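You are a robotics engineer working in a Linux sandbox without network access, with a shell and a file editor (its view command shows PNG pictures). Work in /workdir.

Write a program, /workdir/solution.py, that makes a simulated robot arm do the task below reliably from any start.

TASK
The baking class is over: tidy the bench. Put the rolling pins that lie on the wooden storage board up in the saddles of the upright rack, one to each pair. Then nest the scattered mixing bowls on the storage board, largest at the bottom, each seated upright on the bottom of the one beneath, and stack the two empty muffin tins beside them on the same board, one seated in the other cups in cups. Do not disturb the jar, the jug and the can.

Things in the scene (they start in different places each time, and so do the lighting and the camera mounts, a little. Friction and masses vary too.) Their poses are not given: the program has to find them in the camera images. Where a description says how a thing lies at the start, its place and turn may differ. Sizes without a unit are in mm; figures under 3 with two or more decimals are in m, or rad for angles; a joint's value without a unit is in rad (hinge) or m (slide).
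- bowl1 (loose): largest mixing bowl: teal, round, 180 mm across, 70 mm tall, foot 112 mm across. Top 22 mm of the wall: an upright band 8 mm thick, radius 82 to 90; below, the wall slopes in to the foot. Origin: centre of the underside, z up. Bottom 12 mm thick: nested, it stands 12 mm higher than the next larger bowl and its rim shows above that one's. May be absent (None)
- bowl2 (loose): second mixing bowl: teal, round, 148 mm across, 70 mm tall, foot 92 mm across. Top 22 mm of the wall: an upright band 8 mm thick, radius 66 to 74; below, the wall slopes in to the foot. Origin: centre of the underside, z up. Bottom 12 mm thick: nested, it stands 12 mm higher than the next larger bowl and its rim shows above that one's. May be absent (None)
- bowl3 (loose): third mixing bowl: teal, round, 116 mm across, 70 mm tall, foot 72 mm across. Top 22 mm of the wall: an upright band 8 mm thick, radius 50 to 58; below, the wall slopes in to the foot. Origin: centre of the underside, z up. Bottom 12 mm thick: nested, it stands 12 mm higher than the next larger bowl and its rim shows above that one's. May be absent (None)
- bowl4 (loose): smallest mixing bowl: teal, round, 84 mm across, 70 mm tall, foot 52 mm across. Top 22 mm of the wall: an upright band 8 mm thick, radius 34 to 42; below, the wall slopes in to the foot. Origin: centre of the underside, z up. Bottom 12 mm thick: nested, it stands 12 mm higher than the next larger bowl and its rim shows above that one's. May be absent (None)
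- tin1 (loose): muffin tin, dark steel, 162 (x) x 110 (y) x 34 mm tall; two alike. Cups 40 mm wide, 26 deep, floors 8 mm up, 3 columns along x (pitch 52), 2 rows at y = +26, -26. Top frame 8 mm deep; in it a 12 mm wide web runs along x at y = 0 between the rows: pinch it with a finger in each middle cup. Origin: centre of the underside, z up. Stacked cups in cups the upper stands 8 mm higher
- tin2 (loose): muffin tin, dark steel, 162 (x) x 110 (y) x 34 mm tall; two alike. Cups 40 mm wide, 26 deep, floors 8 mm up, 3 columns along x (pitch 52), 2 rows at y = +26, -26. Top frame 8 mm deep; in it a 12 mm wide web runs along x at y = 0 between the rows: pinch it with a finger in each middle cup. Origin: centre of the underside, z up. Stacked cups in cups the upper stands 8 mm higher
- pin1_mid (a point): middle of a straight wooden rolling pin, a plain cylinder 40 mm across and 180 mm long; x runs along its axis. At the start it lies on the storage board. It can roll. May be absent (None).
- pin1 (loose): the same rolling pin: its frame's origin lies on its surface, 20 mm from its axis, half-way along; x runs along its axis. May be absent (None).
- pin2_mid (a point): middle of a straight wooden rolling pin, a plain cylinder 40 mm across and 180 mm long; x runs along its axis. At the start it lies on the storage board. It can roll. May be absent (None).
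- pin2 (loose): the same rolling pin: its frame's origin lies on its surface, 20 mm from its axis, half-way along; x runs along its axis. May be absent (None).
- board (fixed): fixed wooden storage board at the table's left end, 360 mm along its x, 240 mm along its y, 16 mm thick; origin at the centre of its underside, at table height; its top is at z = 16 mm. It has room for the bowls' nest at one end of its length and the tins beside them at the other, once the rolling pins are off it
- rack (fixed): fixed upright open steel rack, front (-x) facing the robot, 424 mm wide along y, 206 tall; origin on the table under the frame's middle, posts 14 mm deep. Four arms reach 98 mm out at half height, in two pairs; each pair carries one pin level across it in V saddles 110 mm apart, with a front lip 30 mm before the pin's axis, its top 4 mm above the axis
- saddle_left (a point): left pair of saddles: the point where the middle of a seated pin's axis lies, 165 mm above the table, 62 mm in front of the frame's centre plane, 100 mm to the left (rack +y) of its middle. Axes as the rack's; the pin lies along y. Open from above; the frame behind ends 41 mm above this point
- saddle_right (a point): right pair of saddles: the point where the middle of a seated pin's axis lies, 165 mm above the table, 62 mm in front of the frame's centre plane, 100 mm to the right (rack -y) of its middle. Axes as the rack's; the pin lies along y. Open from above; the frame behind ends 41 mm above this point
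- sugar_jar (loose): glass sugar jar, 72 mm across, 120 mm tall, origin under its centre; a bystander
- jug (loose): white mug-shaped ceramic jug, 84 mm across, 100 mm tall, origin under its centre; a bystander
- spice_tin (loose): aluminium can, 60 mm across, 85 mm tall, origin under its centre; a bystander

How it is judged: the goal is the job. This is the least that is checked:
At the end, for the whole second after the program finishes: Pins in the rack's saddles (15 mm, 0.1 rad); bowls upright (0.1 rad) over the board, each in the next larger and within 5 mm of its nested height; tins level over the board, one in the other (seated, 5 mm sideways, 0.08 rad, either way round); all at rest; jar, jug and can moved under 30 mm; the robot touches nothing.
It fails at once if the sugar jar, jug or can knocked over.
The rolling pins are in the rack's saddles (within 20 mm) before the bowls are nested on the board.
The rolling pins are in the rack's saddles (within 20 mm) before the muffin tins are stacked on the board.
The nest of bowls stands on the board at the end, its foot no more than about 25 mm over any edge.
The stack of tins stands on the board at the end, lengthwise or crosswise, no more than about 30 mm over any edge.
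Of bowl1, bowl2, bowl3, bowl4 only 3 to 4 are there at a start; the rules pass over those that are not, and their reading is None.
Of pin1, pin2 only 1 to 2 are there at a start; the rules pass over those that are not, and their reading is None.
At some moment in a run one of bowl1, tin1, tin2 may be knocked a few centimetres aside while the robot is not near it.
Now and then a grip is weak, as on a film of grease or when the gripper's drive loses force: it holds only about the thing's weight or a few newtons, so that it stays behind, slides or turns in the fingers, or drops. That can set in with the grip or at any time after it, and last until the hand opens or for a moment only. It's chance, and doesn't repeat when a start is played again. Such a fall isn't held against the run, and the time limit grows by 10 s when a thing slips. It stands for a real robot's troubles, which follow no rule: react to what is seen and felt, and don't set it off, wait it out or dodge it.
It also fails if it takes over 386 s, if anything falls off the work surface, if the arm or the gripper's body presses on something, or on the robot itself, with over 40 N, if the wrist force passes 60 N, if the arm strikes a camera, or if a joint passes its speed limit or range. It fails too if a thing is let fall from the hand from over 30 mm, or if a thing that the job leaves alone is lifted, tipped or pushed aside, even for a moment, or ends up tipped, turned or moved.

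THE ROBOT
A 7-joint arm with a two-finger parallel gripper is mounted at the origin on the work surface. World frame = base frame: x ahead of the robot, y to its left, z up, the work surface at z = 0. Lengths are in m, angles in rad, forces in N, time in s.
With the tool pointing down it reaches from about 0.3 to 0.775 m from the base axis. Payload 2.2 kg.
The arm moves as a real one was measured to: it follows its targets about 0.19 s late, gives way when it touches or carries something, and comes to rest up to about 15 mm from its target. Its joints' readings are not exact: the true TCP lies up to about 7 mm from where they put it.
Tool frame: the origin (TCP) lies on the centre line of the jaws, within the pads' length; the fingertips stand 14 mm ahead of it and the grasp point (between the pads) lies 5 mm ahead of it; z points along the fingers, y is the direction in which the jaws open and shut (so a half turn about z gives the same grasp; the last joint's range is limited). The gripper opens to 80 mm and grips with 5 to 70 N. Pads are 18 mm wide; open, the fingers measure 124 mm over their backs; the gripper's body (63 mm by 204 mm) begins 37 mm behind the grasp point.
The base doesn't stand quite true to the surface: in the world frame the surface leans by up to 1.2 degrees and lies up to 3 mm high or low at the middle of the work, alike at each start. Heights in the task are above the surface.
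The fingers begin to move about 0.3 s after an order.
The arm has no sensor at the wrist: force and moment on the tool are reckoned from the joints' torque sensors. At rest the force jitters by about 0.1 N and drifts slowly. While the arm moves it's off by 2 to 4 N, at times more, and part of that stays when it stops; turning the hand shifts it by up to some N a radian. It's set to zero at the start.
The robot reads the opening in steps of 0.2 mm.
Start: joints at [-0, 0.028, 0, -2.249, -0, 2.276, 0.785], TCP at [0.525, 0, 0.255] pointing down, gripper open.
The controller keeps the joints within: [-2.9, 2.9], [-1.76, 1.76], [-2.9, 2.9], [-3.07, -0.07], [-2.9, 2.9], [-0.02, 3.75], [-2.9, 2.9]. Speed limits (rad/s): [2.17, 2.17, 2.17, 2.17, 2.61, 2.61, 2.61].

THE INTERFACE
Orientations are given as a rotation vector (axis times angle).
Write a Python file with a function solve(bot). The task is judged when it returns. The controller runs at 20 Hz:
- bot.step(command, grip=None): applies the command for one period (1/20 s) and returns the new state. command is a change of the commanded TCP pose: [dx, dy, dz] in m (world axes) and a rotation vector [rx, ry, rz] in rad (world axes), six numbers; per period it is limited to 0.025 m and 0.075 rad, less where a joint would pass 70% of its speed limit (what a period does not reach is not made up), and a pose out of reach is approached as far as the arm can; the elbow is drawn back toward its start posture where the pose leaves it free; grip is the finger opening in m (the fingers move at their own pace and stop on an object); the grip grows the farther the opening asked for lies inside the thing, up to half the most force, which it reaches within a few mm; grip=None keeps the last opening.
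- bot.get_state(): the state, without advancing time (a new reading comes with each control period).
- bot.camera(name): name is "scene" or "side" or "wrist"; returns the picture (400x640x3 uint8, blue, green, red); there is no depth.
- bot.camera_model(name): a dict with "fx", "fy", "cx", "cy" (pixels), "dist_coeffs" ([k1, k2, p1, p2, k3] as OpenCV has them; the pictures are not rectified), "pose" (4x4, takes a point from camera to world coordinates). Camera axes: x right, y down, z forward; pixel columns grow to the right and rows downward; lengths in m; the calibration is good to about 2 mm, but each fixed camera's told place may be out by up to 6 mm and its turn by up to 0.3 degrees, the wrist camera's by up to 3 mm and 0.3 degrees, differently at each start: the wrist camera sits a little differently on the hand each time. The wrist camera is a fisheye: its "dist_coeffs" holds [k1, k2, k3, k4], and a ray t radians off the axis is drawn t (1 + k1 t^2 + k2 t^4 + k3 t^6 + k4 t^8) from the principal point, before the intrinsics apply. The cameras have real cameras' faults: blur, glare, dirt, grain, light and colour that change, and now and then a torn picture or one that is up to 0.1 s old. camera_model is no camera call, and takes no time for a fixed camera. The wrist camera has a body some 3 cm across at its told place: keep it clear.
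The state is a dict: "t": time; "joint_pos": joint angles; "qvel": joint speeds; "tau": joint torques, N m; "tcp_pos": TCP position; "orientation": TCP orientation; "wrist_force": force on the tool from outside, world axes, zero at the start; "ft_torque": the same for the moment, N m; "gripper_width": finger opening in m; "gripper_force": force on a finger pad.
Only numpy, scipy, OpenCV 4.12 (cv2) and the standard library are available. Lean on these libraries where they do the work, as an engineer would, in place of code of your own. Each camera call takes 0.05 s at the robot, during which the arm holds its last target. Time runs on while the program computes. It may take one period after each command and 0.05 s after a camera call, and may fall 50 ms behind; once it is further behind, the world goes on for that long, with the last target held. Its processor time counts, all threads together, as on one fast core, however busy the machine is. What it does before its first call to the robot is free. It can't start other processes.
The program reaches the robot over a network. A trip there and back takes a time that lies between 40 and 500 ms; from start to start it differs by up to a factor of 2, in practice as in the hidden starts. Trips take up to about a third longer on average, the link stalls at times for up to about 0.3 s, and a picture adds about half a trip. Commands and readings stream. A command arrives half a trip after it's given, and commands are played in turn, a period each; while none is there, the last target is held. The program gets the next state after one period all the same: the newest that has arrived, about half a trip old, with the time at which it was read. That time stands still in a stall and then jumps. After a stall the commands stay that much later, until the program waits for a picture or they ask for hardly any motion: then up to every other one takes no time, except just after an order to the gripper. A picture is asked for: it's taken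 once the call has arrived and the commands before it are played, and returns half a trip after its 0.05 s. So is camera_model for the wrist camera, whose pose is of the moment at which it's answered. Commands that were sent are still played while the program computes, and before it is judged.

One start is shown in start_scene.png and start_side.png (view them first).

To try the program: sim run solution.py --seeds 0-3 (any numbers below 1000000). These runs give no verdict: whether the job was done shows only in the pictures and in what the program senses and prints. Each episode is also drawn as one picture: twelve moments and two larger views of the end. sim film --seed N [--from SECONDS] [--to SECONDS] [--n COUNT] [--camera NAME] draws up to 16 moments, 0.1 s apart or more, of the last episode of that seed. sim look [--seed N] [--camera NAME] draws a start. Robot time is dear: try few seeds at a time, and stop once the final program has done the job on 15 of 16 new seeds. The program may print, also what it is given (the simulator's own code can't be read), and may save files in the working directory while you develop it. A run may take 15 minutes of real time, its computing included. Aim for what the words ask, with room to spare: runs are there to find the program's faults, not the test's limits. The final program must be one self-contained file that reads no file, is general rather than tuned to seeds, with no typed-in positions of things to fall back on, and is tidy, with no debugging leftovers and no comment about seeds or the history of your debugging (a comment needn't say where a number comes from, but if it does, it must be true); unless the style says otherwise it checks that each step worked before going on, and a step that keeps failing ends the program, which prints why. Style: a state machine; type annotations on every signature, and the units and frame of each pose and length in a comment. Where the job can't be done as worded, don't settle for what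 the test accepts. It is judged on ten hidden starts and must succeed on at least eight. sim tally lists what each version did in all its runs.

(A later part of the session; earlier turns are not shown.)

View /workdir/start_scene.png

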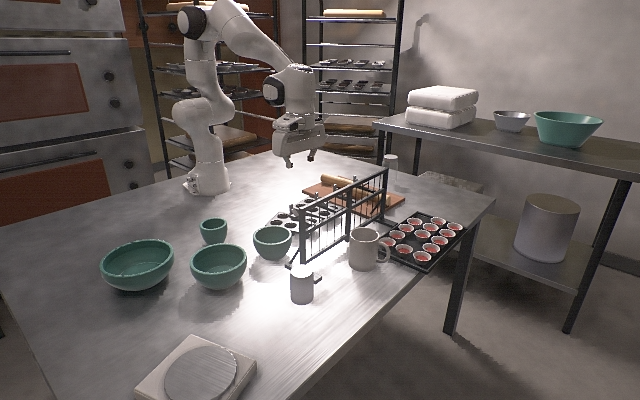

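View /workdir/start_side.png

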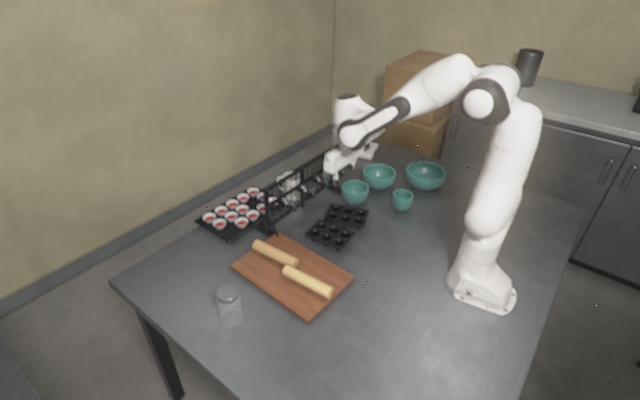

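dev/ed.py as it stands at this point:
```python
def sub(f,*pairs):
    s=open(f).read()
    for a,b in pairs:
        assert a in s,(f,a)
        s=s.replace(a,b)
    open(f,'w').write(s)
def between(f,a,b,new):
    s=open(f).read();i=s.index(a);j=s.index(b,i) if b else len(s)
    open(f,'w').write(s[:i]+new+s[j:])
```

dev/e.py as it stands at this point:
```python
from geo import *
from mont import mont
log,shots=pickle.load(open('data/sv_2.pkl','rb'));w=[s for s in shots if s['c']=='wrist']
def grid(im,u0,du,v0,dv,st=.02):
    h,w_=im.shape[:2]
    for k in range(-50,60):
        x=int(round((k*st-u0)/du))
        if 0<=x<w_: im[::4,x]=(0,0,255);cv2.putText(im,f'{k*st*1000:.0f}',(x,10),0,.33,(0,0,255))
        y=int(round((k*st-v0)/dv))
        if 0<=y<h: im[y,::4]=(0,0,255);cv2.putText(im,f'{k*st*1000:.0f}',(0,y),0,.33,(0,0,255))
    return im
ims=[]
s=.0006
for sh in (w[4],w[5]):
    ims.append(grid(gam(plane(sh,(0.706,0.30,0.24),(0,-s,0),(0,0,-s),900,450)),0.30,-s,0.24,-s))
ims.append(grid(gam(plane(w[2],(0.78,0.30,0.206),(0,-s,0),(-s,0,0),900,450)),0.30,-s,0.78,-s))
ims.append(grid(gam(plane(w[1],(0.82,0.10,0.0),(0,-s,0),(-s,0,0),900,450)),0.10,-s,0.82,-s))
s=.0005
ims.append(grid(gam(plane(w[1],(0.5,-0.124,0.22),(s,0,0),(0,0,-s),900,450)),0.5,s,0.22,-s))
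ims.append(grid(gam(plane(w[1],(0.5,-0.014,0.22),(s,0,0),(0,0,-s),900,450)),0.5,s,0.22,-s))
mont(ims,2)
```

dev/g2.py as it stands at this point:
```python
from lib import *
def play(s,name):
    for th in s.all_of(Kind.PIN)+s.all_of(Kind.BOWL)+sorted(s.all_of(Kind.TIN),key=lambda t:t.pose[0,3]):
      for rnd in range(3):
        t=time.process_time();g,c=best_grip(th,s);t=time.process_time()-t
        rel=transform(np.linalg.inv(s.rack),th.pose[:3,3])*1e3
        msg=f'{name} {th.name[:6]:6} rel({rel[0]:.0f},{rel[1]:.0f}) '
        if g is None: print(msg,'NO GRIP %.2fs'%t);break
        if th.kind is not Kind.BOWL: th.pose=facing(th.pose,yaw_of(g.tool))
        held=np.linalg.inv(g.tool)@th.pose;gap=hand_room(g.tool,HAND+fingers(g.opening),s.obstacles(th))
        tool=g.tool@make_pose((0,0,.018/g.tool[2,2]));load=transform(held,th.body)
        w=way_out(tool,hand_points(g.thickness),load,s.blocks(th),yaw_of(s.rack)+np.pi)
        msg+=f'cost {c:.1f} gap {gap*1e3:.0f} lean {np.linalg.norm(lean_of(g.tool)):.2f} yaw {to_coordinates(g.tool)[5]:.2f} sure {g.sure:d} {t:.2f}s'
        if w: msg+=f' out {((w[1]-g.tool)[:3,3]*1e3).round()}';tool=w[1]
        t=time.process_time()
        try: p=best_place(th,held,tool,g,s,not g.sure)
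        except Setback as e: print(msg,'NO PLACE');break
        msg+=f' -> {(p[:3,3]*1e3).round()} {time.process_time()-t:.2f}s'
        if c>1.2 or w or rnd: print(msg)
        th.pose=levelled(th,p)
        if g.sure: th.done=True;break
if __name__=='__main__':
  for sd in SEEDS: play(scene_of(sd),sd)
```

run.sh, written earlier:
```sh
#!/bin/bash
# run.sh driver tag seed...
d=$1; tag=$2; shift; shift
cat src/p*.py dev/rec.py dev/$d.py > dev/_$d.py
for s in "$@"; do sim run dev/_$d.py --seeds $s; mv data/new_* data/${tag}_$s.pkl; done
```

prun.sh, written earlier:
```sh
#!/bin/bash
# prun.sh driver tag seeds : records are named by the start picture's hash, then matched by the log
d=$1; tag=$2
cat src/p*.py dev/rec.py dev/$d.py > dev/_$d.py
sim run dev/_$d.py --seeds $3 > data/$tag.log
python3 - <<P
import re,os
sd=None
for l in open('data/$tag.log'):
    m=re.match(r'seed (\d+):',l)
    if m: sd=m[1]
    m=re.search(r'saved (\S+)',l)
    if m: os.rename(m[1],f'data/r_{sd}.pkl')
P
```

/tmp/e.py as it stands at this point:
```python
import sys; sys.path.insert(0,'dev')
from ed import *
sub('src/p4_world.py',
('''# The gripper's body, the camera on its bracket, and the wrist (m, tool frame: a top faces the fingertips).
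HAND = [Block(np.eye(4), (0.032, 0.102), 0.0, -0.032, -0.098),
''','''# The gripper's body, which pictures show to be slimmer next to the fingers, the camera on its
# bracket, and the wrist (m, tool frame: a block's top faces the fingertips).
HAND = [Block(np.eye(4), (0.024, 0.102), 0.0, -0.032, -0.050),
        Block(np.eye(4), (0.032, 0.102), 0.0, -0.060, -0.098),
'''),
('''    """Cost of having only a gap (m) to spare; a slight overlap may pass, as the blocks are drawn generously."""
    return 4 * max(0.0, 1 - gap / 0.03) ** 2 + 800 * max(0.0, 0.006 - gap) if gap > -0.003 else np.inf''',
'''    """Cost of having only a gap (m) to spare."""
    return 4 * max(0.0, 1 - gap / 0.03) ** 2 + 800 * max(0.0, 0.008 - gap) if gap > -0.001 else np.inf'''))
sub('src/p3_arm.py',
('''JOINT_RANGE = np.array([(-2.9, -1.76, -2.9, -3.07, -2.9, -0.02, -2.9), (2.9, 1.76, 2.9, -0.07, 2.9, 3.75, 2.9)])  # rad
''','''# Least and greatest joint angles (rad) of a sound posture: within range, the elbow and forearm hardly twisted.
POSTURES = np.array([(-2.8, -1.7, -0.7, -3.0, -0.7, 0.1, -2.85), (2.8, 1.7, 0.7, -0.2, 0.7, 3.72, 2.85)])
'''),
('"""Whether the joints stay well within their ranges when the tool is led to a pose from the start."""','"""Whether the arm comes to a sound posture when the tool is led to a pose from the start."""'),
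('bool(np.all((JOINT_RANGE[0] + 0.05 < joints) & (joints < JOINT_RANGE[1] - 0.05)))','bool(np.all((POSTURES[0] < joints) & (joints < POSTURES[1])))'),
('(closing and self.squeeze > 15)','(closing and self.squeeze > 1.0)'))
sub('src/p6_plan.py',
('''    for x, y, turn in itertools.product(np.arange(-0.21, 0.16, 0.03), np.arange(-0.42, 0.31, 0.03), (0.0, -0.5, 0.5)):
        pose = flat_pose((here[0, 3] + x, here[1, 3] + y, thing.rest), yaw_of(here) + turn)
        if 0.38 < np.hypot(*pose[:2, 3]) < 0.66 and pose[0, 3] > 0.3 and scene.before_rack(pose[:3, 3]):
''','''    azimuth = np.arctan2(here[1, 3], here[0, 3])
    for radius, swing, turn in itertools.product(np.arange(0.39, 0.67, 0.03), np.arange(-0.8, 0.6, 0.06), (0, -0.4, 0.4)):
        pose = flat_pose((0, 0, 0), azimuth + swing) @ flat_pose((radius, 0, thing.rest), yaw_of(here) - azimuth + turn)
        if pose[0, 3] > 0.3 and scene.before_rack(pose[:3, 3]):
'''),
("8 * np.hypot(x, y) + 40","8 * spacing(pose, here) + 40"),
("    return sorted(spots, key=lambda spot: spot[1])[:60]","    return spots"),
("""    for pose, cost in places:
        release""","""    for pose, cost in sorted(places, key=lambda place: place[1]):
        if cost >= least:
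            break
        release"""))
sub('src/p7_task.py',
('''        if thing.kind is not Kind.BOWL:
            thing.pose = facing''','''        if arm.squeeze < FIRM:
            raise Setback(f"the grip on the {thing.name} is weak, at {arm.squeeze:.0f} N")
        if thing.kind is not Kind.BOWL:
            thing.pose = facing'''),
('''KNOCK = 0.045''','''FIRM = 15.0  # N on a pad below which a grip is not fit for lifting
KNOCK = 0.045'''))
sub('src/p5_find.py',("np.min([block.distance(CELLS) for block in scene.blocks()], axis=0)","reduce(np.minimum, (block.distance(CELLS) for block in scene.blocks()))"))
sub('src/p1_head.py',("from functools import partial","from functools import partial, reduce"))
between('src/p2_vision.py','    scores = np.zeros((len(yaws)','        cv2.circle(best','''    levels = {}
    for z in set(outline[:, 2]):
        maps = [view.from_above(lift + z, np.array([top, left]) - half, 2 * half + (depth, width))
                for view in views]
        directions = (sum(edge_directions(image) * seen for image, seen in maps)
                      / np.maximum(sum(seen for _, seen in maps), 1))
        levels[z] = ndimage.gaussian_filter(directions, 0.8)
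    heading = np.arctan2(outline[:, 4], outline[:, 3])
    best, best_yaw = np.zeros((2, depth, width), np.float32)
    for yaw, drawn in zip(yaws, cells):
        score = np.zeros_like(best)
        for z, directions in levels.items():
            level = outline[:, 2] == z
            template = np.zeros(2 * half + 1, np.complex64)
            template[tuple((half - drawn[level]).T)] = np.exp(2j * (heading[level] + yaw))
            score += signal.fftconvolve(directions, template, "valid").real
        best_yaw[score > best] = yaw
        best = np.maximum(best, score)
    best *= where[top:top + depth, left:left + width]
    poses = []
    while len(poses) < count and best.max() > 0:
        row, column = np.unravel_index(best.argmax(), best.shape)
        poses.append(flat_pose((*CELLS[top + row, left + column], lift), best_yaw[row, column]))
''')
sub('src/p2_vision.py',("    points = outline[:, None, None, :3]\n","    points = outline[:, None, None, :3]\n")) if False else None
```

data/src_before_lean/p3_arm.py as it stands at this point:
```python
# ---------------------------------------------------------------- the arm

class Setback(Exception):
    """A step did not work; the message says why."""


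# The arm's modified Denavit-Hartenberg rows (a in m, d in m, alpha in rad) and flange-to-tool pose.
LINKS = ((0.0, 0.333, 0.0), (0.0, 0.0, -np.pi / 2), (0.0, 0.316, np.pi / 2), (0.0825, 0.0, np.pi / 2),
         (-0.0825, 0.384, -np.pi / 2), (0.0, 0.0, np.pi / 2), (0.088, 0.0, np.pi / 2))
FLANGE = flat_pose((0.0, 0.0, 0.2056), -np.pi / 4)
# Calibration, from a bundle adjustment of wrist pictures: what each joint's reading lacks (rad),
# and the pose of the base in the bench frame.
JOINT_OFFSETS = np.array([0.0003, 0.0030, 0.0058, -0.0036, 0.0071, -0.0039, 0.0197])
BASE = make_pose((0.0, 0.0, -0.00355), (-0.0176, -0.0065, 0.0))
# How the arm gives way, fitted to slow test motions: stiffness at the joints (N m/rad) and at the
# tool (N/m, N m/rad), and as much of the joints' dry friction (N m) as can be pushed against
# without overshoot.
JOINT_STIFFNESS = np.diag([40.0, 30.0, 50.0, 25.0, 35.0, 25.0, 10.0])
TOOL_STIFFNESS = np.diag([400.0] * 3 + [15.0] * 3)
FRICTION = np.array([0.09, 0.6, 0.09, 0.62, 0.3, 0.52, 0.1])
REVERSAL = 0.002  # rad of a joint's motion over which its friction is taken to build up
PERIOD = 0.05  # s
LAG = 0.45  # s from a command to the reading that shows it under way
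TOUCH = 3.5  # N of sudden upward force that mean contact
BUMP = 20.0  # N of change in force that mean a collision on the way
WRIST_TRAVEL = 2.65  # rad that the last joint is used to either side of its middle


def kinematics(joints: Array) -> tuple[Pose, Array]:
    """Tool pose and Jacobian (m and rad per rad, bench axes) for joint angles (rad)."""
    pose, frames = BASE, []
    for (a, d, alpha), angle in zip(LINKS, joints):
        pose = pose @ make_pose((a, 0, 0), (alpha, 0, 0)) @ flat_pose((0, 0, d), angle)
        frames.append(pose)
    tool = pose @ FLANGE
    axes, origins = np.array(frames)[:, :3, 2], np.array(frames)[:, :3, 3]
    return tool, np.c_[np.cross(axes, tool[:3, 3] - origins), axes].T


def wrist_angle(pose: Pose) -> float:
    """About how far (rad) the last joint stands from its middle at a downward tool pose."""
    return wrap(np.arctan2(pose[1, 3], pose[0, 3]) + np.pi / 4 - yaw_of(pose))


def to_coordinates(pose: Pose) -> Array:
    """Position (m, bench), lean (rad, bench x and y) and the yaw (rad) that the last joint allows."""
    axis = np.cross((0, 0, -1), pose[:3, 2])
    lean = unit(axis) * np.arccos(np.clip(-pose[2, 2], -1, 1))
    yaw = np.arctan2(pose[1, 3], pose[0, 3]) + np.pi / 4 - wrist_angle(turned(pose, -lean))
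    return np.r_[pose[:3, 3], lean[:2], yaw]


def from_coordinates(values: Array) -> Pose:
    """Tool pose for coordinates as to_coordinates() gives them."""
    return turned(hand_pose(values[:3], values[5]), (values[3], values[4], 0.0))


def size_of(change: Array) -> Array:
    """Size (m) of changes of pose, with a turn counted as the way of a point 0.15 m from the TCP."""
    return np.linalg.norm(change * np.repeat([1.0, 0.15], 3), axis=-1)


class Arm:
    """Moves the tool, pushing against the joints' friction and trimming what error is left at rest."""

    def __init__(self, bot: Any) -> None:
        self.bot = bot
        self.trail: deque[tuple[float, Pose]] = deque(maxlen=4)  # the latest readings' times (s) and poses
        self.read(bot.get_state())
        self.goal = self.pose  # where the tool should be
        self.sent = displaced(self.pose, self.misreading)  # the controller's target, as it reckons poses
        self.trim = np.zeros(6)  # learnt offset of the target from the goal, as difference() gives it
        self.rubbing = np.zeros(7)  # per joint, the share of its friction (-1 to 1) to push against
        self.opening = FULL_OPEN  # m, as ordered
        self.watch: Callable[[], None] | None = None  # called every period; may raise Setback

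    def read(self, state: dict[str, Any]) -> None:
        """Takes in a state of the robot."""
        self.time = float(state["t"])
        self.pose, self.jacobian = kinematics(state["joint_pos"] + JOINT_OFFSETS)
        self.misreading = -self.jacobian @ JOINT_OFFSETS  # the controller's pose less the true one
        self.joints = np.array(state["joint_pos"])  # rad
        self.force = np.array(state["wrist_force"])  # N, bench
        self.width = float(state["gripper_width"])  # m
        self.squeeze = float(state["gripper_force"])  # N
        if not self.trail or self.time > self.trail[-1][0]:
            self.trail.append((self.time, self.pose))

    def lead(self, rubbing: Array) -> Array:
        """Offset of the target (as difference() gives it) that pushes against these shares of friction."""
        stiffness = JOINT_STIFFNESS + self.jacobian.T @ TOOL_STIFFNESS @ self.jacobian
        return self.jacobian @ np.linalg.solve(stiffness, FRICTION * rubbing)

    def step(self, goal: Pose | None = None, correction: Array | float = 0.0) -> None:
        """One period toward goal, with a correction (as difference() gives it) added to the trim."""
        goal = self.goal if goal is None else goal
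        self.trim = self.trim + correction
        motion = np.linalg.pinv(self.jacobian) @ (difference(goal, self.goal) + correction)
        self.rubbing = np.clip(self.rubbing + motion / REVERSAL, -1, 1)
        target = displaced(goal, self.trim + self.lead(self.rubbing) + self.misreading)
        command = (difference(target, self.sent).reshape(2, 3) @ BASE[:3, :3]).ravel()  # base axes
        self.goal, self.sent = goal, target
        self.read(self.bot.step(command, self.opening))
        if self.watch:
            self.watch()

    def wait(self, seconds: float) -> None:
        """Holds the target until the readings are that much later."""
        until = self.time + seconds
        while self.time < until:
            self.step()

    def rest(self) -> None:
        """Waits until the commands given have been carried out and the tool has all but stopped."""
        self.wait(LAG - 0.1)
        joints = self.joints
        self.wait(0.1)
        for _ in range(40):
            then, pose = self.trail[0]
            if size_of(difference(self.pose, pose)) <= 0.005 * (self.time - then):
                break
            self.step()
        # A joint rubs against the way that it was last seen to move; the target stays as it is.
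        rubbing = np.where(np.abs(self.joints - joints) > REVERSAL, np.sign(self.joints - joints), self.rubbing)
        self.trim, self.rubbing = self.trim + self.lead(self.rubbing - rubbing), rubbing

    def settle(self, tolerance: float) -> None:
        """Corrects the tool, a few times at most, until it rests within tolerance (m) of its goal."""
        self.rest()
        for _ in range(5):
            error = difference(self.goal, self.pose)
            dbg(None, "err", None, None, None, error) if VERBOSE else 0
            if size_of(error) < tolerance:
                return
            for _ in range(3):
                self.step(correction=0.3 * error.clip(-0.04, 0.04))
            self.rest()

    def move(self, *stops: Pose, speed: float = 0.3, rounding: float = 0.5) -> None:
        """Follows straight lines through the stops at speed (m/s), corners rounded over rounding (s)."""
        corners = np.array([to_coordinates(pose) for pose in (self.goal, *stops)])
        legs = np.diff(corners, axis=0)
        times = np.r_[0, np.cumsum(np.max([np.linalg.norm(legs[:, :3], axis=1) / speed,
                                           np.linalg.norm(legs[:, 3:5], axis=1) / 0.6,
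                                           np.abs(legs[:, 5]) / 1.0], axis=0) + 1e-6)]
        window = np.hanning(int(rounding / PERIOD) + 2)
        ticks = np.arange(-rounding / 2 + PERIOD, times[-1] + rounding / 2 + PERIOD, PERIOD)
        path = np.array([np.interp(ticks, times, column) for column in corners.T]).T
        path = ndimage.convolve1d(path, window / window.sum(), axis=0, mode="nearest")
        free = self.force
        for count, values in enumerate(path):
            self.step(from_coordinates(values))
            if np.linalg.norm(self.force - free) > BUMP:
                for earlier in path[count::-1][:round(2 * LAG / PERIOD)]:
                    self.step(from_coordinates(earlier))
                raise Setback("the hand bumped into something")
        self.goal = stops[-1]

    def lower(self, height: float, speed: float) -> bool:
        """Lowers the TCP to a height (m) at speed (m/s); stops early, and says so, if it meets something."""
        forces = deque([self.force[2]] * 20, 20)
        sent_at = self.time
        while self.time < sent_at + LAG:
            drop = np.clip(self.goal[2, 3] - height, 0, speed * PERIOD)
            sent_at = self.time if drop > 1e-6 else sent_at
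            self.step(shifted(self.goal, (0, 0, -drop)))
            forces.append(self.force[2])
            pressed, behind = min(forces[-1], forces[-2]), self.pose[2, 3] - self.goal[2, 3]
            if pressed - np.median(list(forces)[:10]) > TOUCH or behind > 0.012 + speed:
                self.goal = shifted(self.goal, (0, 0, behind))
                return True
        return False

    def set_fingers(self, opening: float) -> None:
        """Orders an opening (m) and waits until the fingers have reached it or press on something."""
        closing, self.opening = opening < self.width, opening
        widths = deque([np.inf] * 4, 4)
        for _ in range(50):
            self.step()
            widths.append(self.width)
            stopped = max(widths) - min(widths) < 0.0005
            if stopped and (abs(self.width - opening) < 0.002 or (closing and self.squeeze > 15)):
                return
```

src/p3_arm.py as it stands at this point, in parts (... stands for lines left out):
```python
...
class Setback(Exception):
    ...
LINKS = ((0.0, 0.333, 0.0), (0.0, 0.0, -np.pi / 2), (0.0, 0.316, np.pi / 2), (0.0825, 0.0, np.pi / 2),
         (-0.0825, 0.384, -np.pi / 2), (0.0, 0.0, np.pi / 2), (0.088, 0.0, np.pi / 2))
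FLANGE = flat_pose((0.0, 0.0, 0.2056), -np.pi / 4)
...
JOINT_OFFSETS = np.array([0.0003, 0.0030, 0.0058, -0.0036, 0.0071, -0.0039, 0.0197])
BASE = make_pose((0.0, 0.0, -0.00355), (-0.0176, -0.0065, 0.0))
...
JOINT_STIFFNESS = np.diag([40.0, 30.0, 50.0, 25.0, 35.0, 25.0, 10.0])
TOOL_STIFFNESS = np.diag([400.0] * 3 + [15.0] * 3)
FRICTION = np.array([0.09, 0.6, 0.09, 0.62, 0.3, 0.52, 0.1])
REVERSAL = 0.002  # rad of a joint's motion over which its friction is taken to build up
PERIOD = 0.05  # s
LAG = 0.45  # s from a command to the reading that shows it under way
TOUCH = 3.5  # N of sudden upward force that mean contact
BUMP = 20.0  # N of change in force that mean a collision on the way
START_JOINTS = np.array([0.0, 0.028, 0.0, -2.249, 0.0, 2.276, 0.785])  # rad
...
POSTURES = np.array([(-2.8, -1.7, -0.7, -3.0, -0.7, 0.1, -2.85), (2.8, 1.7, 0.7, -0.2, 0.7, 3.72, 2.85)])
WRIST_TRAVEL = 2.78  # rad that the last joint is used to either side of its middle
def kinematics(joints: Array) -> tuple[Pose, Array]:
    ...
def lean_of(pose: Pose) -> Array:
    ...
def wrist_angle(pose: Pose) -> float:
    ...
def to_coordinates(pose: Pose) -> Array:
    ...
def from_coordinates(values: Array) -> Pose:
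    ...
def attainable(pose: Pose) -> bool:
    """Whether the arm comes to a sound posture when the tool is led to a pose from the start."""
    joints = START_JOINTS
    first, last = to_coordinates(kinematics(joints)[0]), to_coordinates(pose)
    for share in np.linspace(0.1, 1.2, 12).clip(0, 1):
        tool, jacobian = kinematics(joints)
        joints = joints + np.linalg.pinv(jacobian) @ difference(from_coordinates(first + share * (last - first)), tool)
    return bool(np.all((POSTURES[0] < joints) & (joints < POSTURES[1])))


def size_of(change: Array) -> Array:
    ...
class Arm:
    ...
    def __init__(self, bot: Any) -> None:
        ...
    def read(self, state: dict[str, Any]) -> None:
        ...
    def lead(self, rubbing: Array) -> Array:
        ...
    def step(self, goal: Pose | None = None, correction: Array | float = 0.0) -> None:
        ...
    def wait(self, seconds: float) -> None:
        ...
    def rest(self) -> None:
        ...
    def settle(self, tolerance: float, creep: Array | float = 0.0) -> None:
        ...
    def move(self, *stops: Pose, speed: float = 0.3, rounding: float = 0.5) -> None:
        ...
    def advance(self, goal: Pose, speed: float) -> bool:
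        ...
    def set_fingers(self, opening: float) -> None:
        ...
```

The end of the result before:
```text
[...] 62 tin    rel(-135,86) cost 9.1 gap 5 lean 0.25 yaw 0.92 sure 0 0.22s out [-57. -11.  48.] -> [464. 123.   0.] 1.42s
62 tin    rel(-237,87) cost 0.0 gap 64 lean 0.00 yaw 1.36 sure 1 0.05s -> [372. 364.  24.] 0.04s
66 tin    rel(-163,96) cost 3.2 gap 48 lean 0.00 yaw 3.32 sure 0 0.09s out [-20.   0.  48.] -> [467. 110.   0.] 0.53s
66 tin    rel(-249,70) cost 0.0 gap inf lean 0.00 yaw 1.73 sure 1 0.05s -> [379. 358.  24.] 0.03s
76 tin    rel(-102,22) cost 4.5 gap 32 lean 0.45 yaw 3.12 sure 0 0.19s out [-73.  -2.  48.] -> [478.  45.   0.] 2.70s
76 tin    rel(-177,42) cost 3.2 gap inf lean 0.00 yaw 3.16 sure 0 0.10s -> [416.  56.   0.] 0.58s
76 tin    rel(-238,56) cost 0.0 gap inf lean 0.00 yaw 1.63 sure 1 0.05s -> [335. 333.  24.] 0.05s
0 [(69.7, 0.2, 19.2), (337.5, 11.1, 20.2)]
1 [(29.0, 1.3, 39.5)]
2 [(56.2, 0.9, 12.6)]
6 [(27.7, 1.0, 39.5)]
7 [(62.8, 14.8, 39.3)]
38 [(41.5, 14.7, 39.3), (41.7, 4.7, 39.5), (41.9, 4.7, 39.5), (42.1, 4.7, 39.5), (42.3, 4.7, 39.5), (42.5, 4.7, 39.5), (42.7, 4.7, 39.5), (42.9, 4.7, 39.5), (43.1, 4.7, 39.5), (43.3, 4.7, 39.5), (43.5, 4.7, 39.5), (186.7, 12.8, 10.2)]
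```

```bash
cd /workdir && export OMP_NUM_THREADS=1 OPENBLAS_NUM_THREADS=1; cat > /tmp/e.py <<'E'
import sys; sys.path.insert(0,'dev')
from ed import *
sub('src/p3_arm.py',
('''    """Whether the arm comes to a sound posture when the tool is led to a pose from the start."""
    joints = START_JOINTS
''','''    """Whether the arm comes to a sound posture when the tool is first turned and then led to a pose."""
    joints = np.r_[np.arctan2(pose[1, 3], pose[0, 3]), START_JOINTS[1:6], wrist_angle(pose)]
'''),
('''        widths = deque([np.inf] * 4, 4)
        for _ in range(50):
            self.step()
''','''        widths = deque([np.inf] * 4, 4)
        for _ in range(50):
            self.wait(PERIOD / 2)
'''),
("np.linspace(0.1, 1.2, 12)","np.linspace(0.15, 1.2, 8)"))
E
python3 /tmp/e.py; python3 dev/g2.py | grep -v "cost 0.[01]"; dev/prun.sh full f5 7,76; cut -c1-150 data/f5.log | grep -v "found [0-9tp][0-9i]\|byst"
```

```text
0 tin    rel(-164,-78) cost 3.7 gap 18 lean 0.00 yaw 0.34 sure 0 0.13s out [-30.  -1.  48.] -> [449. -36.   0.] 0.60s
1 tin    rel(-111,-56) cost 4.5 gap 19 lean 0.25 yaw 3.26 sure 0 0.17s out [-62.  -1.  48.] -> [449. -22.   0.] 0.52s
6 tin    rel(-170,-89) cost 0.5 gap 22 lean 0.00 yaw 3.38 sure 1 0.08s out [-20.  -0.  48.] -> [363. 339.  24.] 0.04s
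7 84 mm  rel(-81,-133) cost 9.6 gap 5 lean 0.70 yaw 2.88 sure 0 1.05s out [-75.   9.  43.] -> [ 559. -290.    0.] 0.56s
7 tin    rel(-173,-15) cost 0.6 gap 21 lean 0.00 yaw 3.57 sure 1 0.05s out [-40.  -1.  48.] -> [368. 345.  24.] 0.03s
16 84 mm  rel(-130,-101) cost 4.0 gap 24 lean 0.35 yaw 3.14 sure 0 0.32s -> [ 540. -261.    0.] 0.52s
35 tin    rel(-106,81) cost 5.7 gap 14 lean 0.45 yaw 3.31 sure 0 0.21s out [-73.  -2.  48.] -> [441.  90.   0.] 0.48s
38 84 mm  rel(-96,-111) cost 5.9 gap 13 lean 0.70 yaw 3.14 sure 0 0.78s out [-46.   0.  43.] -> [ 573. -327.    0.] 0.68s
38 tin    rel(-173,48) cost 3.1 gap 43 lean 0.00 yaw 2.93 sure 0 0.10s -> [447.  56.   0.] 0.58s
50 tin    rel(-108,-70) cost 4.3 gap 21 lean 0.25 yaw 3.04 sure 0 0.16s out [-72.  -0.  48.] -> [417. -46.   0.] 0.54s
57 84 mm  rel(-114,-169) cost 4.6 gap 21 lean 0.55 yaw 0.00 sure 0 0.73s out [-46.  -0.  43.] -> [ 541. -259.    0.] 0.56s
60 84 mm  rel(-94,-149) cost 6.0 gap 12 lean 0.70 yaw 0.00 sure 0 0.70s out [-66.  -0.  43.] -> [ 542. -258.    0.] 0.52s
62 tin    rel(-135,86) cost 9.1 gap 5 lean 0.25 yaw 0.92 sure 0 0.20s out [-57. -11.  48.] -> [464. 123.   0.] 1.64s
66 tin    rel(-163,96) cost 3.2 gap 48 lean 0.00 yaw 3.32 sure 0 0.07s out [-20.   0.  48.] -> [467. 110.   0.] 0.44s
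76 tin    rel(-102,22) cost 4.5 gap 32 lean 0.45 yaw 3.12 sure 0 0.19s out [-73.  -2.  48.] -> [448.  42.   0.] 1.10s
76 tin    rel(-207,41) cost 3.1 gap 33 lean 0.00 yaw 0.01 sure 0 0.09s -> [416.  56.   0.] 0.48s
seed 7: ran (270.57 s, 11.43 s of it while the program computed)
  peaks (forces smoothed over 0.04 s; joint_speed as a share of its limit): {'wrist_N': 5.33, 'joint_speed': 0.54}
  printed:
       14.6 fingers  (0.4,-0.5,-0.1) yaw 0.002 tilt 0.000 q 0.66 s 6.00
       22.2 measure pin (562.6,323.3,33.4) yaw 1.816 tilt 0.046 q 0.94 s 1.00
       22.2 grip pin [562.4 323.7 41.1 -0.2 -0.1 1816.1 0.0]
       29.1 closed pin [39.1 35.0 -0.5 0.0 0.8 4.6 3.3 2.7 -3.6 0.0 0.6]
       30.6 hold pin (564.8,325.3,50.5) yaw 1.822 tilt 0.019 q 0.77 s 0.39 [-0.1 -0.4 -1.4 0.1 8.6 -3.0]
       30.6 place pin [644.2 136.5 170.4 7.2 -349.9 1591.4 0.0]
       34.2 hold pin (647.3,136.7,207.0) yaw 1.596 tilt 0.341 q 0.86 s 0.39 [-0.2 -0.4 -1.3 0.2 2.9 -2.0]
       37.4 lined pin [-0.1 -0.9 18.6 -1.7 0.0 -1.6]
       38.8 down pin [1.0 1.0 -1.6 0.5 -3.6 -3.3 -3.0 -7.1 -0.1 3.8 39.1]
       43.3 measure pin (646.1,134.9,166.9) yaw 1.591 tilt 0.008 q 0.90 s 1.00
     43.3 s  the pin is in place
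       47.1 measure pin (386.2,362.4,36.7) yaw 0.248 tilt 0.031 q 0.90 s 1.00
       47.1 grip pin [385.6 362.2 40.9 -0.0 0.2 3389.3 0.1]
       53.9 closed pin [39.1 35.0 -0.6 -0.1 0.4 -3.1 -3.8 -9.3 -4.7 -2.5 0.1]
       55.6 hold pin (386.9,363.3,51.6) yaw -2.897 tilt 0.002 q 0.75 s 0.36 [1.0 -0.5 -1.9 0.1 9.4 -7.3]
       55.6 place pin [648.4 -63.0 170.1 7.2 -349.9 1591.4 0.0]
       60.4 hold pin (648.8,-59.3,216.7) yaw 1.598 tilt 0.355 q 0.85 s 0.34 [1.0 -0.3 -2.1 0.1 -4.8 -8.6]
       63.7 lined pin [0.8 0.2 20.2 -0.5 0.9 -0.1]
       65.3 down pin [0.0 -0.6 0.4 0.8 4.3 0.0 -1.7 -2.8 0.8 0.0 39.1]
       70.0 measure pin (649.4,-62.2,167.8) yaw 1.591 tilt 0.019 q 0.93 s 1.00
     70.0 s  the pin is in place
       73.2 measure pin (646.6,135.4,167.1) yaw 1.594 tilt 0.001 q 0.95 s 1.00
       73.2 measure pin (648.7,-58.5,174.9) yaw 1.594 tilt 0.010 q 0.84 s 0.84
       77.3 measure 180 mm (565.5,-408.4,0.3) yaw -0.000 tilt 0.004 q 0.88 s 1.00
       77.3 grip 180 mm [504.7 -347.4 66.3 -0.4 0.1 785.4 0.0]
       84.6 closed 180 mm [8.1 34.6 1.7 -2.0 2.0 1.1 -10.1 1.2 -3.2 2.1 1.9]
       86.1 hold 180 mm (571.5,-407.6,6.5) yaw 0.025 tilt 0.015 q 0.70 s 0.12 [1.2 -0.2 5.6 -1.7 6.3 -23.1]
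       86.1 place 180 mm [501.4 379.8 84.0 -0.0 -0.0 1047.2 0.0]
       92.7 hold 180 mm (578.3,331.9,84.3) yaw 0.279 tilt 0.017 q 0.72 s 0.12 [1.2 -0.1 5.5 -0.6 7.5 -23.0]
       95.9 lined 180 mm [-0.2 -0.1 14.0 -4.3 1.4 4.1]
       97.2 down 180 mm [0.0 0.5 0.4 2.7 -5.9 -7.1 3.7 -2.1 1.7 1.7 7.9]
       101.3 measure 180 mm (575.8,340.2,16.9) yaw 0.000 tilt 0.013 q 0.92 s 0.96
    101.3 s  the 180 mm bowl is in place
       105.5 measure 148 mm (332.5,-317.7,0.4) yaw -0.000 tilt 0.012 q 0.89 s 1.00
       105.5 grip 148 mm [298.1 -256.6 73.6 -0.5 0.7 523.6 0.0]
       111.7 closed 148 mm [9.1 35.4 0.1 -0.3 0.4 0.3 -1.7 4.2 -1.0 0.7 0.3]
       113.5 hold 148 mm (336.3,-317.4,10.2) yaw 0.029 tilt 0.018 q 0.44 s 0.21 [1.0 -0.4 6.0 -7.7 -16.2 -16.2]
       113.5 place 148 mm [515.0 375.8 101.4 -0.0 -0.0 1047.2 0.0]
       119.1 hold 148 mm (577.7,335.9,92.4) yaw 0.538 tilt 0.037 q 0.43 s 0.21 [0.9 -0.4 6.2 -3.6 -20.7 -13.8]
       119.1 nest 180 mm (575.8,341.9,16.2) yaw 0.000 tilt 0.000 q 0.82 s 0.40
       122.2 lined 148 mm [-0.7 -0.3 13.9 -3.4 3.2 -1.1]
       123.6 down 148 mm [0.0 -0.5 -0.1 1.3 -8.0 -2.9 -0.2 -2.4 0.9 1.2 9.1]
       127.6 measure 148 mm (577.1,344.5,30.5) yaw 0.000 tilt 0.006 q 0.93 s 0.99
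       127.6 nest 180 mm (575.7,340.7,17.1) yaw -0.000 tilt 0.001 q 0.94 s 1.00
    127.6 s  the 148 mm bowl is in place
       131.5 measure 84 mm  (633.5,-98.2,2.1) yaw -0.000 tilt 0.012 q 0.83 s 0.57
       131.5 grip 84 mm  [615.5 -131.9 70.9 -181.2 -676.2 2879.8 11.0]
       140.8 closed 84 mm  [9.2 36.4 -0.0 0.4 -0.1 3.9 -1.2 -4.4 -5.5 -1.3 -1.6]
       142.5 hold 84 mm  (619.4,-91.4,15.1) yaw -3.132 tilt 0.011 q 0.66 s 0.53 [1.3 1.7 -0.3 -12.8 3.7 -5.0]
       144.6 place 84 mm  [530.9 -316.4 70.6 -384.7 -584.8 2559.8 1.0]
       147.3 hold 84 mm  (562.3,-286.9,48.8) yaw 2.833 tilt 0.025 q 0.68 s 0.52 [0.6 1.3 -0.4 -11.7 -15.0 -0.3]
       150.1 lined 84 mm  [-0.0 1.0 13.6 1.5 -0.1 1.8]
       151.5 down 84 mm  [0.0 0.4 -0.0 -0.1 -3.1 -4.6 1.9 -5.8 -0.8 0.6 9.2]
       157.5 measure 84 mm  (552.4,-288.7,-1.3) yaw -0.000 tilt 0.040 q 0.86 s 1.00
       157.5 grip 84 mm  [527.8 -259.6 73.1 -0.4 0.4 785.0 0.0]
       165.4 closed 84 mm  [7.7 34.9 -0.6 -0.7 0.5 -5.6 4.9 -1.3 -1.8 1.3 0.1]
       166.9 hold 84 mm  (557.9,-288.0,15.3) yaw 0.000 tilt 0.022 q 0.61 s 0.42 [0.1 -0.9 0.4 -4.7 -9.7 -1.0]
       166.9 place 84 mm  [549.2 371.0 113.5 -0.0 -0.0 785.4 0.0]
    168.1 s  CARRY failed: the 84 mm bowl slipped in the fingers
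       172.3 measure 84 mm  (518.4,-183.9,0.7) yaw -0.000 tilt 0.009 q 0.88 s 1.00
       174.2 measure 84 mm  (517.4,-184.1,0.3) yaw -0.000 tilt 0.017 q 0.87 s 1.00
       174.2 grip 84 mm  [485.4 -164.5 73.3 -0.3 0.3 1047.1 0.1]
       181.6 closed 84 mm  [9.1 33.5 0.2 0.1 0.2 0.6 -0.6 0.2 -3.2 1.1 0.5]
       183.1 hold 84 mm  (521.5,-184.6,15.5) yaw 0.005 tilt 0.020 q 0.69 s 0.42 [0.6 -0.7 0.8 -5.2 -15.7 -5.1]
       183.1 place 84 mm  [543.9 363.9 113.2 -0.0 -0.0 1047.2 0.0]
       188.5 hold 84 mm  (579.8,342.3,115.1) yaw 0.015 tilt 0.021 q 0.67 s 0.42 [0.5 -0.7 0.4 -3.3 -24.9 -4.8]
       188.5 nest 180 mm (576.3,340.9,17.1) yaw -0.000 tilt 0.001 q 0.81 s 0.60
       191.5 lined 84 mm  [-0.6 0.5 13.0 -1.7 0.7 -4.9]
       192.8 down 84 mm  [0.0 -1.0 -0.7 0.8 -9.6 1.0 -2.8 -2.6 1.6 1.4 9.1]
       196.8 measure 84 mm  (576.4,345.0,43.2) yaw -0.000 tilt 0.022 q 0.89 s 1.00
       196.8 nest 180 mm (575.7,340.7,17.2) yaw 0.000 tilt 0.001 q 0.95 s 1.00
    196.8 s  the 84 mm bowl is in place
       200.4 measure tin (362.4,-151.6,0.7) yaw 2.179 tilt 0.015 q 0.88 s 1.00
       202.2 measure tin (362.3,-150.8,0.9) yaw 2.179 tilt 0.009 q 0.86 s 1.00
       202.2 grip tin [362.4 -150.7 34.6 -0.9 -0.3 2179.9 0.1]
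       208.5 closed tin [11.6 35.0 -0.1 -0.7 0.2 2.8 -2.0 9.1 -4.7 0.3 0.9]
    209.4 s  GRASP failed: the tin slipped in the fingers
       213.8 measure tin (365.9,-149.1,0.8) yaw 2.197 tilt 0.009 q 0.85 s 1.00
       213.8 grip tin [366.0 -149.0 34.6 -0.9 -0.3 2197.3 0.1]
       221.3 closed tin [11.6 35.0 0.9 0.7 0.4 -0.2 -0.3 2.2 -3.6 -0.1 -0.5]
       223.0 hold tin (366.7,-148.0,14.8) yaw 2.199 tilt 0.008 q 0.71 s 0.48 [0.9 -0.3 -0.6 6.3 -2.6 -2.4]
       223.0 place tin [368.3 344.2 49.9 2.2 -6.4 1505.6 0.0]
       227.2 hold tin (370.0,342.7,46.0) yaw 1.507 tilt 0.007 q 0.67 s 0.48 [-0.2 0.0 0.0 0.6 -0.8 -1.8]
       230.7 lined tin [-0.1 -0.7 10.9 -0.9 -0.8 1.9]
       231.7 down tin [1.0 0.0 -0.2 1.4 -2.3 -5.9 4.7 -4.6 -0.8 4.2 11.6]
       235.8 measure tin (368.4,345.0,17.7) yaw 1.508 tilt 0.009 q 0.83 s 1.00
    235.8 s  the tin is in place
       239.6 measure tin (539.0,17.8,1.1) yaw 0.421 tilt 0.016 q 0.77 s 1.00
       239.6 grip tin [538.9 18.2 34.6 -0.2 -1.1 3564.5 0.7]
       245.9 closed tin [11.6 35.0 -0.5 0.6 0.6 6.3 3.1 6.7 -3.7 -3.6 1.2]
       247.4 hold tin (540.1,18.6,13.1) yaw -2.705 tilt 0.016 q 0.64 s 0.48 [1.2 -0.1 -1.1 14.8 -5.3 -1.1]
       249.2 place tin [368.6 343.9 57.6 4.3 -15.1 1507.2 0.0]
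       252.8 hold tin (369.6,343.4,65.2) yaw 1.527 tilt 0.014 q 0.66 s 0.48 [0.1 -0.3 -0.0 -5.3 1.7 -0.0]
       255.3 lined tin [-0.1 -0.3 33.6 -0.4 1.8 -0.7]
       257.4 down tin [0.0 -0.8 -0.4 6.5 -1.0 5.5 -1.4 -3.4 0.8 0.4 11.6]
       261.4 measure tin (368.5,344.4,26.2) yaw 1.506 tilt 0.006 q 0.90 s 1.00
    261.4 s  the tin is in place
       262.9 measure tin (368.5,344.4,26.2) yaw 1.506 tilt 0.006 q 0.90 s 1.00
       265.6 measure 84 mm  (574.1,344.3,42.6) yaw -0.000 tilt 0.012 q 0.89 s 1.00
       268.6 measure pin (646.6,134.7,168.2) yaw 1.598 tilt 0.010 q 0.96 s 1.00
       268.6 measure pin (649.1,-59.8,174.5) yaw 1.593 tilt 0.010 q 0.82 s 0.80
    268.6 s  the bench is tidy
    saved data/new_1799234455968_82879484.pkl
seed 76: ran (299.08 s, 11.53 s of it while the program computed)
  peaks (forces smoothed over 0.04 s; joint_speed as a share of its limit): {'wrist_N': 19.01, 'joint_speed': 0.71}
  printed:
       14.4 fingers  (0.3,-1.9,-1.4) yaw 0.001 tilt 0.000 q 0.70 s 6.00
       23.2 measure pin (454.3,408.3,35.5) yaw 0.246 tilt 0.040 q 0.86 s 1.00
       23.2 grip pin [453.1 409.6 40.4 -291.0 -72.8 3388.2 0.4]
       31.9 closed pin [65.9 4.2 -1.0 -0.8 2.9 -0.1 1.3 1.2 -2.3 -4.6 8.6]
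     31.9 s  GRASP failed: the fingers closed to 66 mm on the pin
       36.9 measure pin (453.6,416.5,36.3) yaw 0.254 tilt 0.034 q 0.83 s 1.00
       36.9 grip pin [452.5 417.7 40.6 -290.4 -75.3 3396.2 0.4]
       46.0 closed pin [65.9 4.7 -2.8 -2.7 3.1 -9.4 3.6 1.8 -5.3 -6.9 9.4]
     46.0 s  GRASP failed: the fingers closed to 66 mm on the pin
       51.1 measure pin (456.0,425.8,36.6) yaw 0.263 tilt 0.038 q 0.80 s 1.00
       51.1 grip pin [454.9 427.0 40.6 -289.8 -77.5 3403.5 0.4]
       59.3 closed pin [39.3 35.0 -0.5 -0.7 1.5 -7.3 -2.8 2.1 1.0 -0.4 0.2]
       60.8 hold pin (458.4,431.4,48.3) yaw -2.874 tilt 0.016 q 0.80 s 0.40 [0.6 0.4 -0.1 -0.2 -5.6 -2.0]
       60.8 place pin [588.2 108.2 170.9 16.7 -349.6 1618.5 0.0]
       64.9 hold pin (589.7,109.3,209.6) yaw 1.625 tilt 0.649 q 0.91 s 0.40 [0.6 0.5 -1.0 -0.2 -13.6 -2.5]
       67.6 lined pin [0.0 -0.7 20.9 -0.1 -0.8 2.3]
       69.2 down pin [0.0 -0.1 -1.1 1.5 4.3 -2.6 0.7 1.9 -1.1 0.7 39.1]
       73.9 measure pin (591.5,107.4,169.4) yaw 1.619 tilt 0.053 q 0.88 s 1.00
     73.9 s  the pin is in place
       76.9 measure pin (356.1,324.3,37.5) yaw 2.868 tilt 0.049 q 0.90 s 1.00
       76.9 grip pin [355.4 324.4 41.0 0.1 0.2 2867.9 0.1]
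       83.7 closed pin [39.1 35.0 0.5 -0.3 0.3 -3.8 -4.1 1.9 1.4 1.0 1.6]
       85.3 hold pin (357.0,325.8,50.6) yaw 2.868 tilt 0.009 q 0.79 s 0.33 [0.2 0.2 -0.6 -0.1 1.4 2.0]
       85.3 place pin [598.1 -92.8 170.0 16.7 -349.6 1618.5 0.0]
       90.0 hold pin (599.8,-88.2,222.2) yaw 1.626 tilt 0.357 q 0.91 s 0.31 [0.4 0.4 -0.9 -0.0 -1.3 -1.7]
       92.8 lined pin [-0.1 1.1 20.4 5.4 -0.7 -2.7]
       94.4 down pin [0.0 -0.1 1.4 0.6 5.3 -3.6 -0.2 0.3 -2.2 2.7 39.1]
       98.9 measure pin (600.5,-89.9,168.1) yaw 1.619 tilt 0.028 q 0.92 s 1.00
     98.9 s  the pin is in place
       102.4 measure pin (595.9,-82.6,176.5) yaw 1.621 tilt 0.007 q 0.88 s 0.88
       102.4 measure pin (588.6,108.4,169.2) yaw 1.632 tilt 0.045 q 0.88 s 1.00
       106.2 measure 180 mm (619.7,-328.2,-0.1) yaw 0.000 tilt 0.006 q 0.87 s 1.00
       106.2 grip 180 mm [536.3 -350.2 66.1 -0.4 -0.7 1832.6 0.1]
       113.0 closed 180 mm [8.1 34.0 2.0 -1.3 2.1 3.3 -8.4 0.5 1.2 -0.9 1.3]
       114.5 hold 180 mm (618.8,-315.8,13.1) yaw -3.137 tilt 0.193 q 0.56 s 0.08 [0.9 0.3 -0.1 1.1 196.2 2.0]
       114.5 place 180 mm [460.2 325.0 84.0 0.0 -0.0 1832.6 0.0]
       121.7 hold 180 mm (542.7,340.5,55.5) yaw 3.135 tilt 0.020 q 0.28 s 0.10 [-0.2 -0.4 0.3 -5.7 0.9 3.2]
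       123.7 lined 180 mm [0.3 -0.6 15.9 0.1 2.3 5.0]
       125.2 down 180 mm [0.0 1.1 -0.1 2.6 -2.6 -10.6 5.3 0.5 -1.6 2.5 7.9]
       129.2 measure 180 mm (545.4,336.9,16.6) yaw -0.000 tilt 0.002 q 0.89 s 0.90
    129.2 s  the 180 mm bowl is in place
       133.3 measure 148 mm (325.4,-313.7,-0.1) yaw -0.000 tilt 0.006 q 0.89 s 1.00
       133.3 grip 148 mm [290.8 -252.9 73.1 -0.1 0.3 523.6 0.0]
       139.7 closed 148 mm [7.7 34.0 0.5 -0.8 0.8 -1.6 -2.9 4.3 -0.9 -0.7 1.4]
       141.2 hold 148 mm (328.6,-315.0,16.3) yaw 0.003 tilt 0.010 q 0.10 s 0.15 [-0.0 -0.0 0.0 -1.6 -1.6 0.7]
       141.2 place 148 mm [510.4 397.4 101.8 -0.0 -0.0 523.6 0.0]
    142.0 s  CARRY failed: the 148 mm bowl slipped in the fingers
       146.4 measure 148 mm (331.5,-303.1,-0.1) yaw 0.000 tilt 0.007 q 0.89 s 1.00
       148.4 measure 148 mm (331.6,-303.5,-0.2) yaw -0.000 tilt 0.007 q 0.88 s 1.00
       148.4 grip 148 mm [297.1 -242.7 73.1 -0.1 0.3 523.6 0.0]
       155.9 closed 148 mm [7.7 34.7 1.5 0.6 0.4 -1.5 -2.9 -1.6 -0.3 -0.6 2.2]
       157.5 hold 148 mm (333.3,-302.7,14.0) yaw 0.017 tilt 0.024 q 0.81 s 0.16 [1.1 -1.2 0.9 -2.9 -26.1 -18.0]
       157.5 place 148 mm [511.7 398.2 101.4 -0.0 -0.0 523.6 0.0]
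       163.5 hold 148 mm (548.4,333.1,96.0) yaw -0.000 tilt 0.034 q 0.83 s 0.15 [1.1 -1.2 0.8 -4.1 -24.1 -18.4]
       163.5 nest 180 mm (544.9,336.7,15.8) yaw -0.000 tilt 0.000 q 0.83 s 0.37
       166.6 lined 148 mm [-0.8 -0.1 13.9 -1.6 2.5 0.5]
       167.9 down 148 mm [0.0 -1.5 -0.2 0.9 -7.8 -0.5 2.3 -1.4 -1.3 1.6 7.7]
       171.7 measure 148 mm (546.2,338.0,29.3) yaw 0.000 tilt 0.018 q 0.92 s 1.00
       171.7 nest 180 mm (544.3,336.1,16.3) yaw -0.000 tilt 0.000 q 0.81 s 1.00
    171.7 s  the 148 mm bowl is in place
       175.8 measure 84 mm  (466.4,-270.8,0.3) yaw -0.000 tilt 0.005 q 0.91 s 1.00
       175.8 grip 84 mm  [439.4 -244.3 73.0 0.0 0.0 785.4 0.0]
       182.1 closed 84 mm  [7.7 35.0 -0.3 -0.1 0.3 4.8 -3.5 16.2 0.6 -1.8 1.6]
       183.5 hold 84 mm  (469.6,-272.0,15.2) yaw 0.021 tilt 0.019 q 0.76 s 0.42 [0.6 -0.4 0.8 -2.7 -18.0 -5.6]
       183.5 place 84 mm  [517.9 365.2 113.3 -0.0 -0.0 785.4 0.0]
       188.6 hold 84 mm  (547.5,334.2,114.6) yaw 0.024 tilt 0.027 q 0.75 s 0.42 [0.8 -0.5 0.6 -4.0 -16.7 -6.8]
       188.6 nest 180 mm (545.3,336.0,16.3) yaw 0.000 tilt 0.001 q 0.83 s 0.62
       191.7 lined 84 mm  [-0.2 -0.7 13.7 -1.2 3.4 0.6]
       193.1 down 84 mm  [0.0 0.1 -0.1 0.6 -4.0 -2.7 1.9 -0.7 -2.4 1.6 7.7]
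       197.1 measure 84 mm  (545.7,338.4,41.4) yaw 0.000 tilt 0.009 q 0.89 s 1.00
       197.1 nest 180 mm (544.3,336.0,16.6) yaw 0.000 tilt 0.001 q 0.86 s 1.00
    197.1 s  the 84 mm bowl is in place
       200.2 measure tin (430.0,35.4,0.5) yaw 1.359 tilt 0.010 q 0.83 s 1.00
       200.2 grip tin [430.1 35.5 34.5 -1.1 0.4 1359.5 0.4]
       206.9 closed tin [11.6 35.0 0.4 -0.4 0.2 1.5 -0.6 2.1 -0.3 -1.4 1.2]
       208.5 hold tin (432.1,37.6,13.2) yaw 1.362 tilt 0.007 q 0.68 s 0.48 [1.1 0.3 -0.1 2.7 -6.6 -1.3]
       208.5 place tin [335.2 331.1 50.1 6.7 -2.3 1624.3 0.0]
       212.2 hold tin (335.9,330.5,46.5) yaw 1.624 tilt 0.015 q 0.73 s 0.48 [-0.0 0.3 -0.4 11.4 -5.5 0.4]
       215.5 lined tin [-1.3 0.4 11.9 -1.4 0.3 -2.6]
       216.5 down tin [1.0 -1.6 -0.1 0.9 -2.4 -1.6 -1.7 -0.6 -2.1 5.2 11.6]
       220.5 measure tin (334.4,332.5,16.4) yaw 1.619 tilt 0.012 q 0.84 s 1.00
    220.5 s  the tin is in place
       223.8 measure tin (570.9,81.6,1.8) yaw 1.539 tilt 0.013 q 0.81 s 0.97
       225.7 measure tin (570.9,81.4,2.0) yaw 1.537 tilt 0.016 q 0.79 s 0.95
       225.7 grip tin [543.1 56.5 34.3 -13.4 -449.9 3113.2 6.2]
       234.2 closed tin [14.8 34.4 0.6 -0.3 0.5 3.0 -1.6 4.2 1.3 0.1 2.0]
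       235.9 hold tin (562.1,80.5,13.9) yaw -1.593 tilt 0.037 q 0.50 s 0.31 [0.7 0.3 0.0 -24.5 28.9 8.3]
       238.4 place tin [418.7 14.8 34.1 -48.7 -447.4 3033.1 1.0]
       240.8 hold tin (446.1,39.0,45.7) yaw -1.683 tilt 0.032 q 0.48 s 0.31 [0.6 0.4 -0.5 -14.6 14.2 15.5]
       242.8 lined tin [0.5 -0.1 17.6 -1.0 0.4 1.3]
       244.1 down tin [1.0 0.0 0.2 0.2 -0.4 -4.1 1.2 0.8 -0.7 3.8 14.8]
       250.9 measure tin (450.2,39.5,1.2) yaw 1.461 tilt 0.014 q 0.82 s 1.00
       250.9 grip tin [421.2 17.0 34.5 -0.5 0.3 -113.8 3.1]
       257.8 closed tin [14.6 33.8 -0.2 -0.1 0.6 -0.9 0.4 -0.3 -1.1 0.3 1.8]
       259.4 hold tin (451.7,41.5,13.6) yaw -1.681 tilt 0.013 q 0.67 s 0.56 [0.8 -1.1 0.3 10.2 -10.2 -4.2]
       259.4 place tin [385.0 53.1 34.9 -10.3 -10.1 -13.9 1.0]
       261.8 hold tin (410.9,79.6,47.8) yaw -1.584 tilt 0.007 q 0.63 s 0.55 [0.0 -0.1 -0.3 -3.9 -3.8 0.7]
       263.9 lined tin [0.0 -0.2 17.3 0.4 0.9 -4.7]
       265.2 down tin [1.0 -0.2 -0.3 0.4 1.6 -3.1 -5.3 -1.0 -0.7 2.9 14.6]
       270.2 measure tin (413.3,79.8,0.2) yaw 1.553 tilt 0.014 q 0.86 s 1.00
       270.2 grip tin [413.4 80.1 34.4 -1.3 0.3 1554.1 0.0]
       276.2 closed tin [11.6 35.0 -1.2 -0.3 0.1 1.0 7.0 0.8 0.9 -1.5 0.5]
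       277.9 hold tin (413.9,80.6,14.5) yaw 1.556 tilt 0.007 q 0.70 s 0.48 [0.3 0.5 -0.1 2.3 -6.4 -0.7]
       277.9 place tin [334.1 332.0 58.0 6.5 -2.0 1619.5 0.0]
       281.3 hold tin (334.0,329.6,65.3) yaw 1.639 tilt 0.012 q 0.64 s 0.48 [0.1 0.0 -0.4 2.7 -3.4 -0.7]
       283.8 lined tin [-0.3 -0.5 33.6 -1.2 0.3 0.2]
       285.8 down tin [0.0 -0.6 -0.3 6.4 -0.6 -3.4 0.6 0.7 -2.5 1.9 11.6]
       290.0 measure tin (334.7,332.9,25.8) yaw 1.621 tilt 0.002 q 0.86 s 1.00
    290.0 s  the tin is in place
       291.5 measure tin (334.7,332.8,25.8) yaw 1.621 tilt 0.003 q 0.87 s 1.00
       294.1 measure 84 mm  (545.0,341.4,42.6) yaw 0.000 tilt 0.021 q 0.89 s 1.00
       297.4 measure pin (596.8,-87.1,176.2) yaw 1.621 tilt 0.009 q 0.88 s 0.85
       297.4 measure pin (589.3,107.7,168.9) yaw 1.630 tilt 0.036 q 0.92 s 1.00
    297.4 s  the bench is tidy
    saved data/new_1799234498518_69899956.pkl
seed 7 drawn, picture: /workdir/pics/film_45_7.png
seed 76 drawn, picture: /workdir/pics/film_45_76.png
2 run
```

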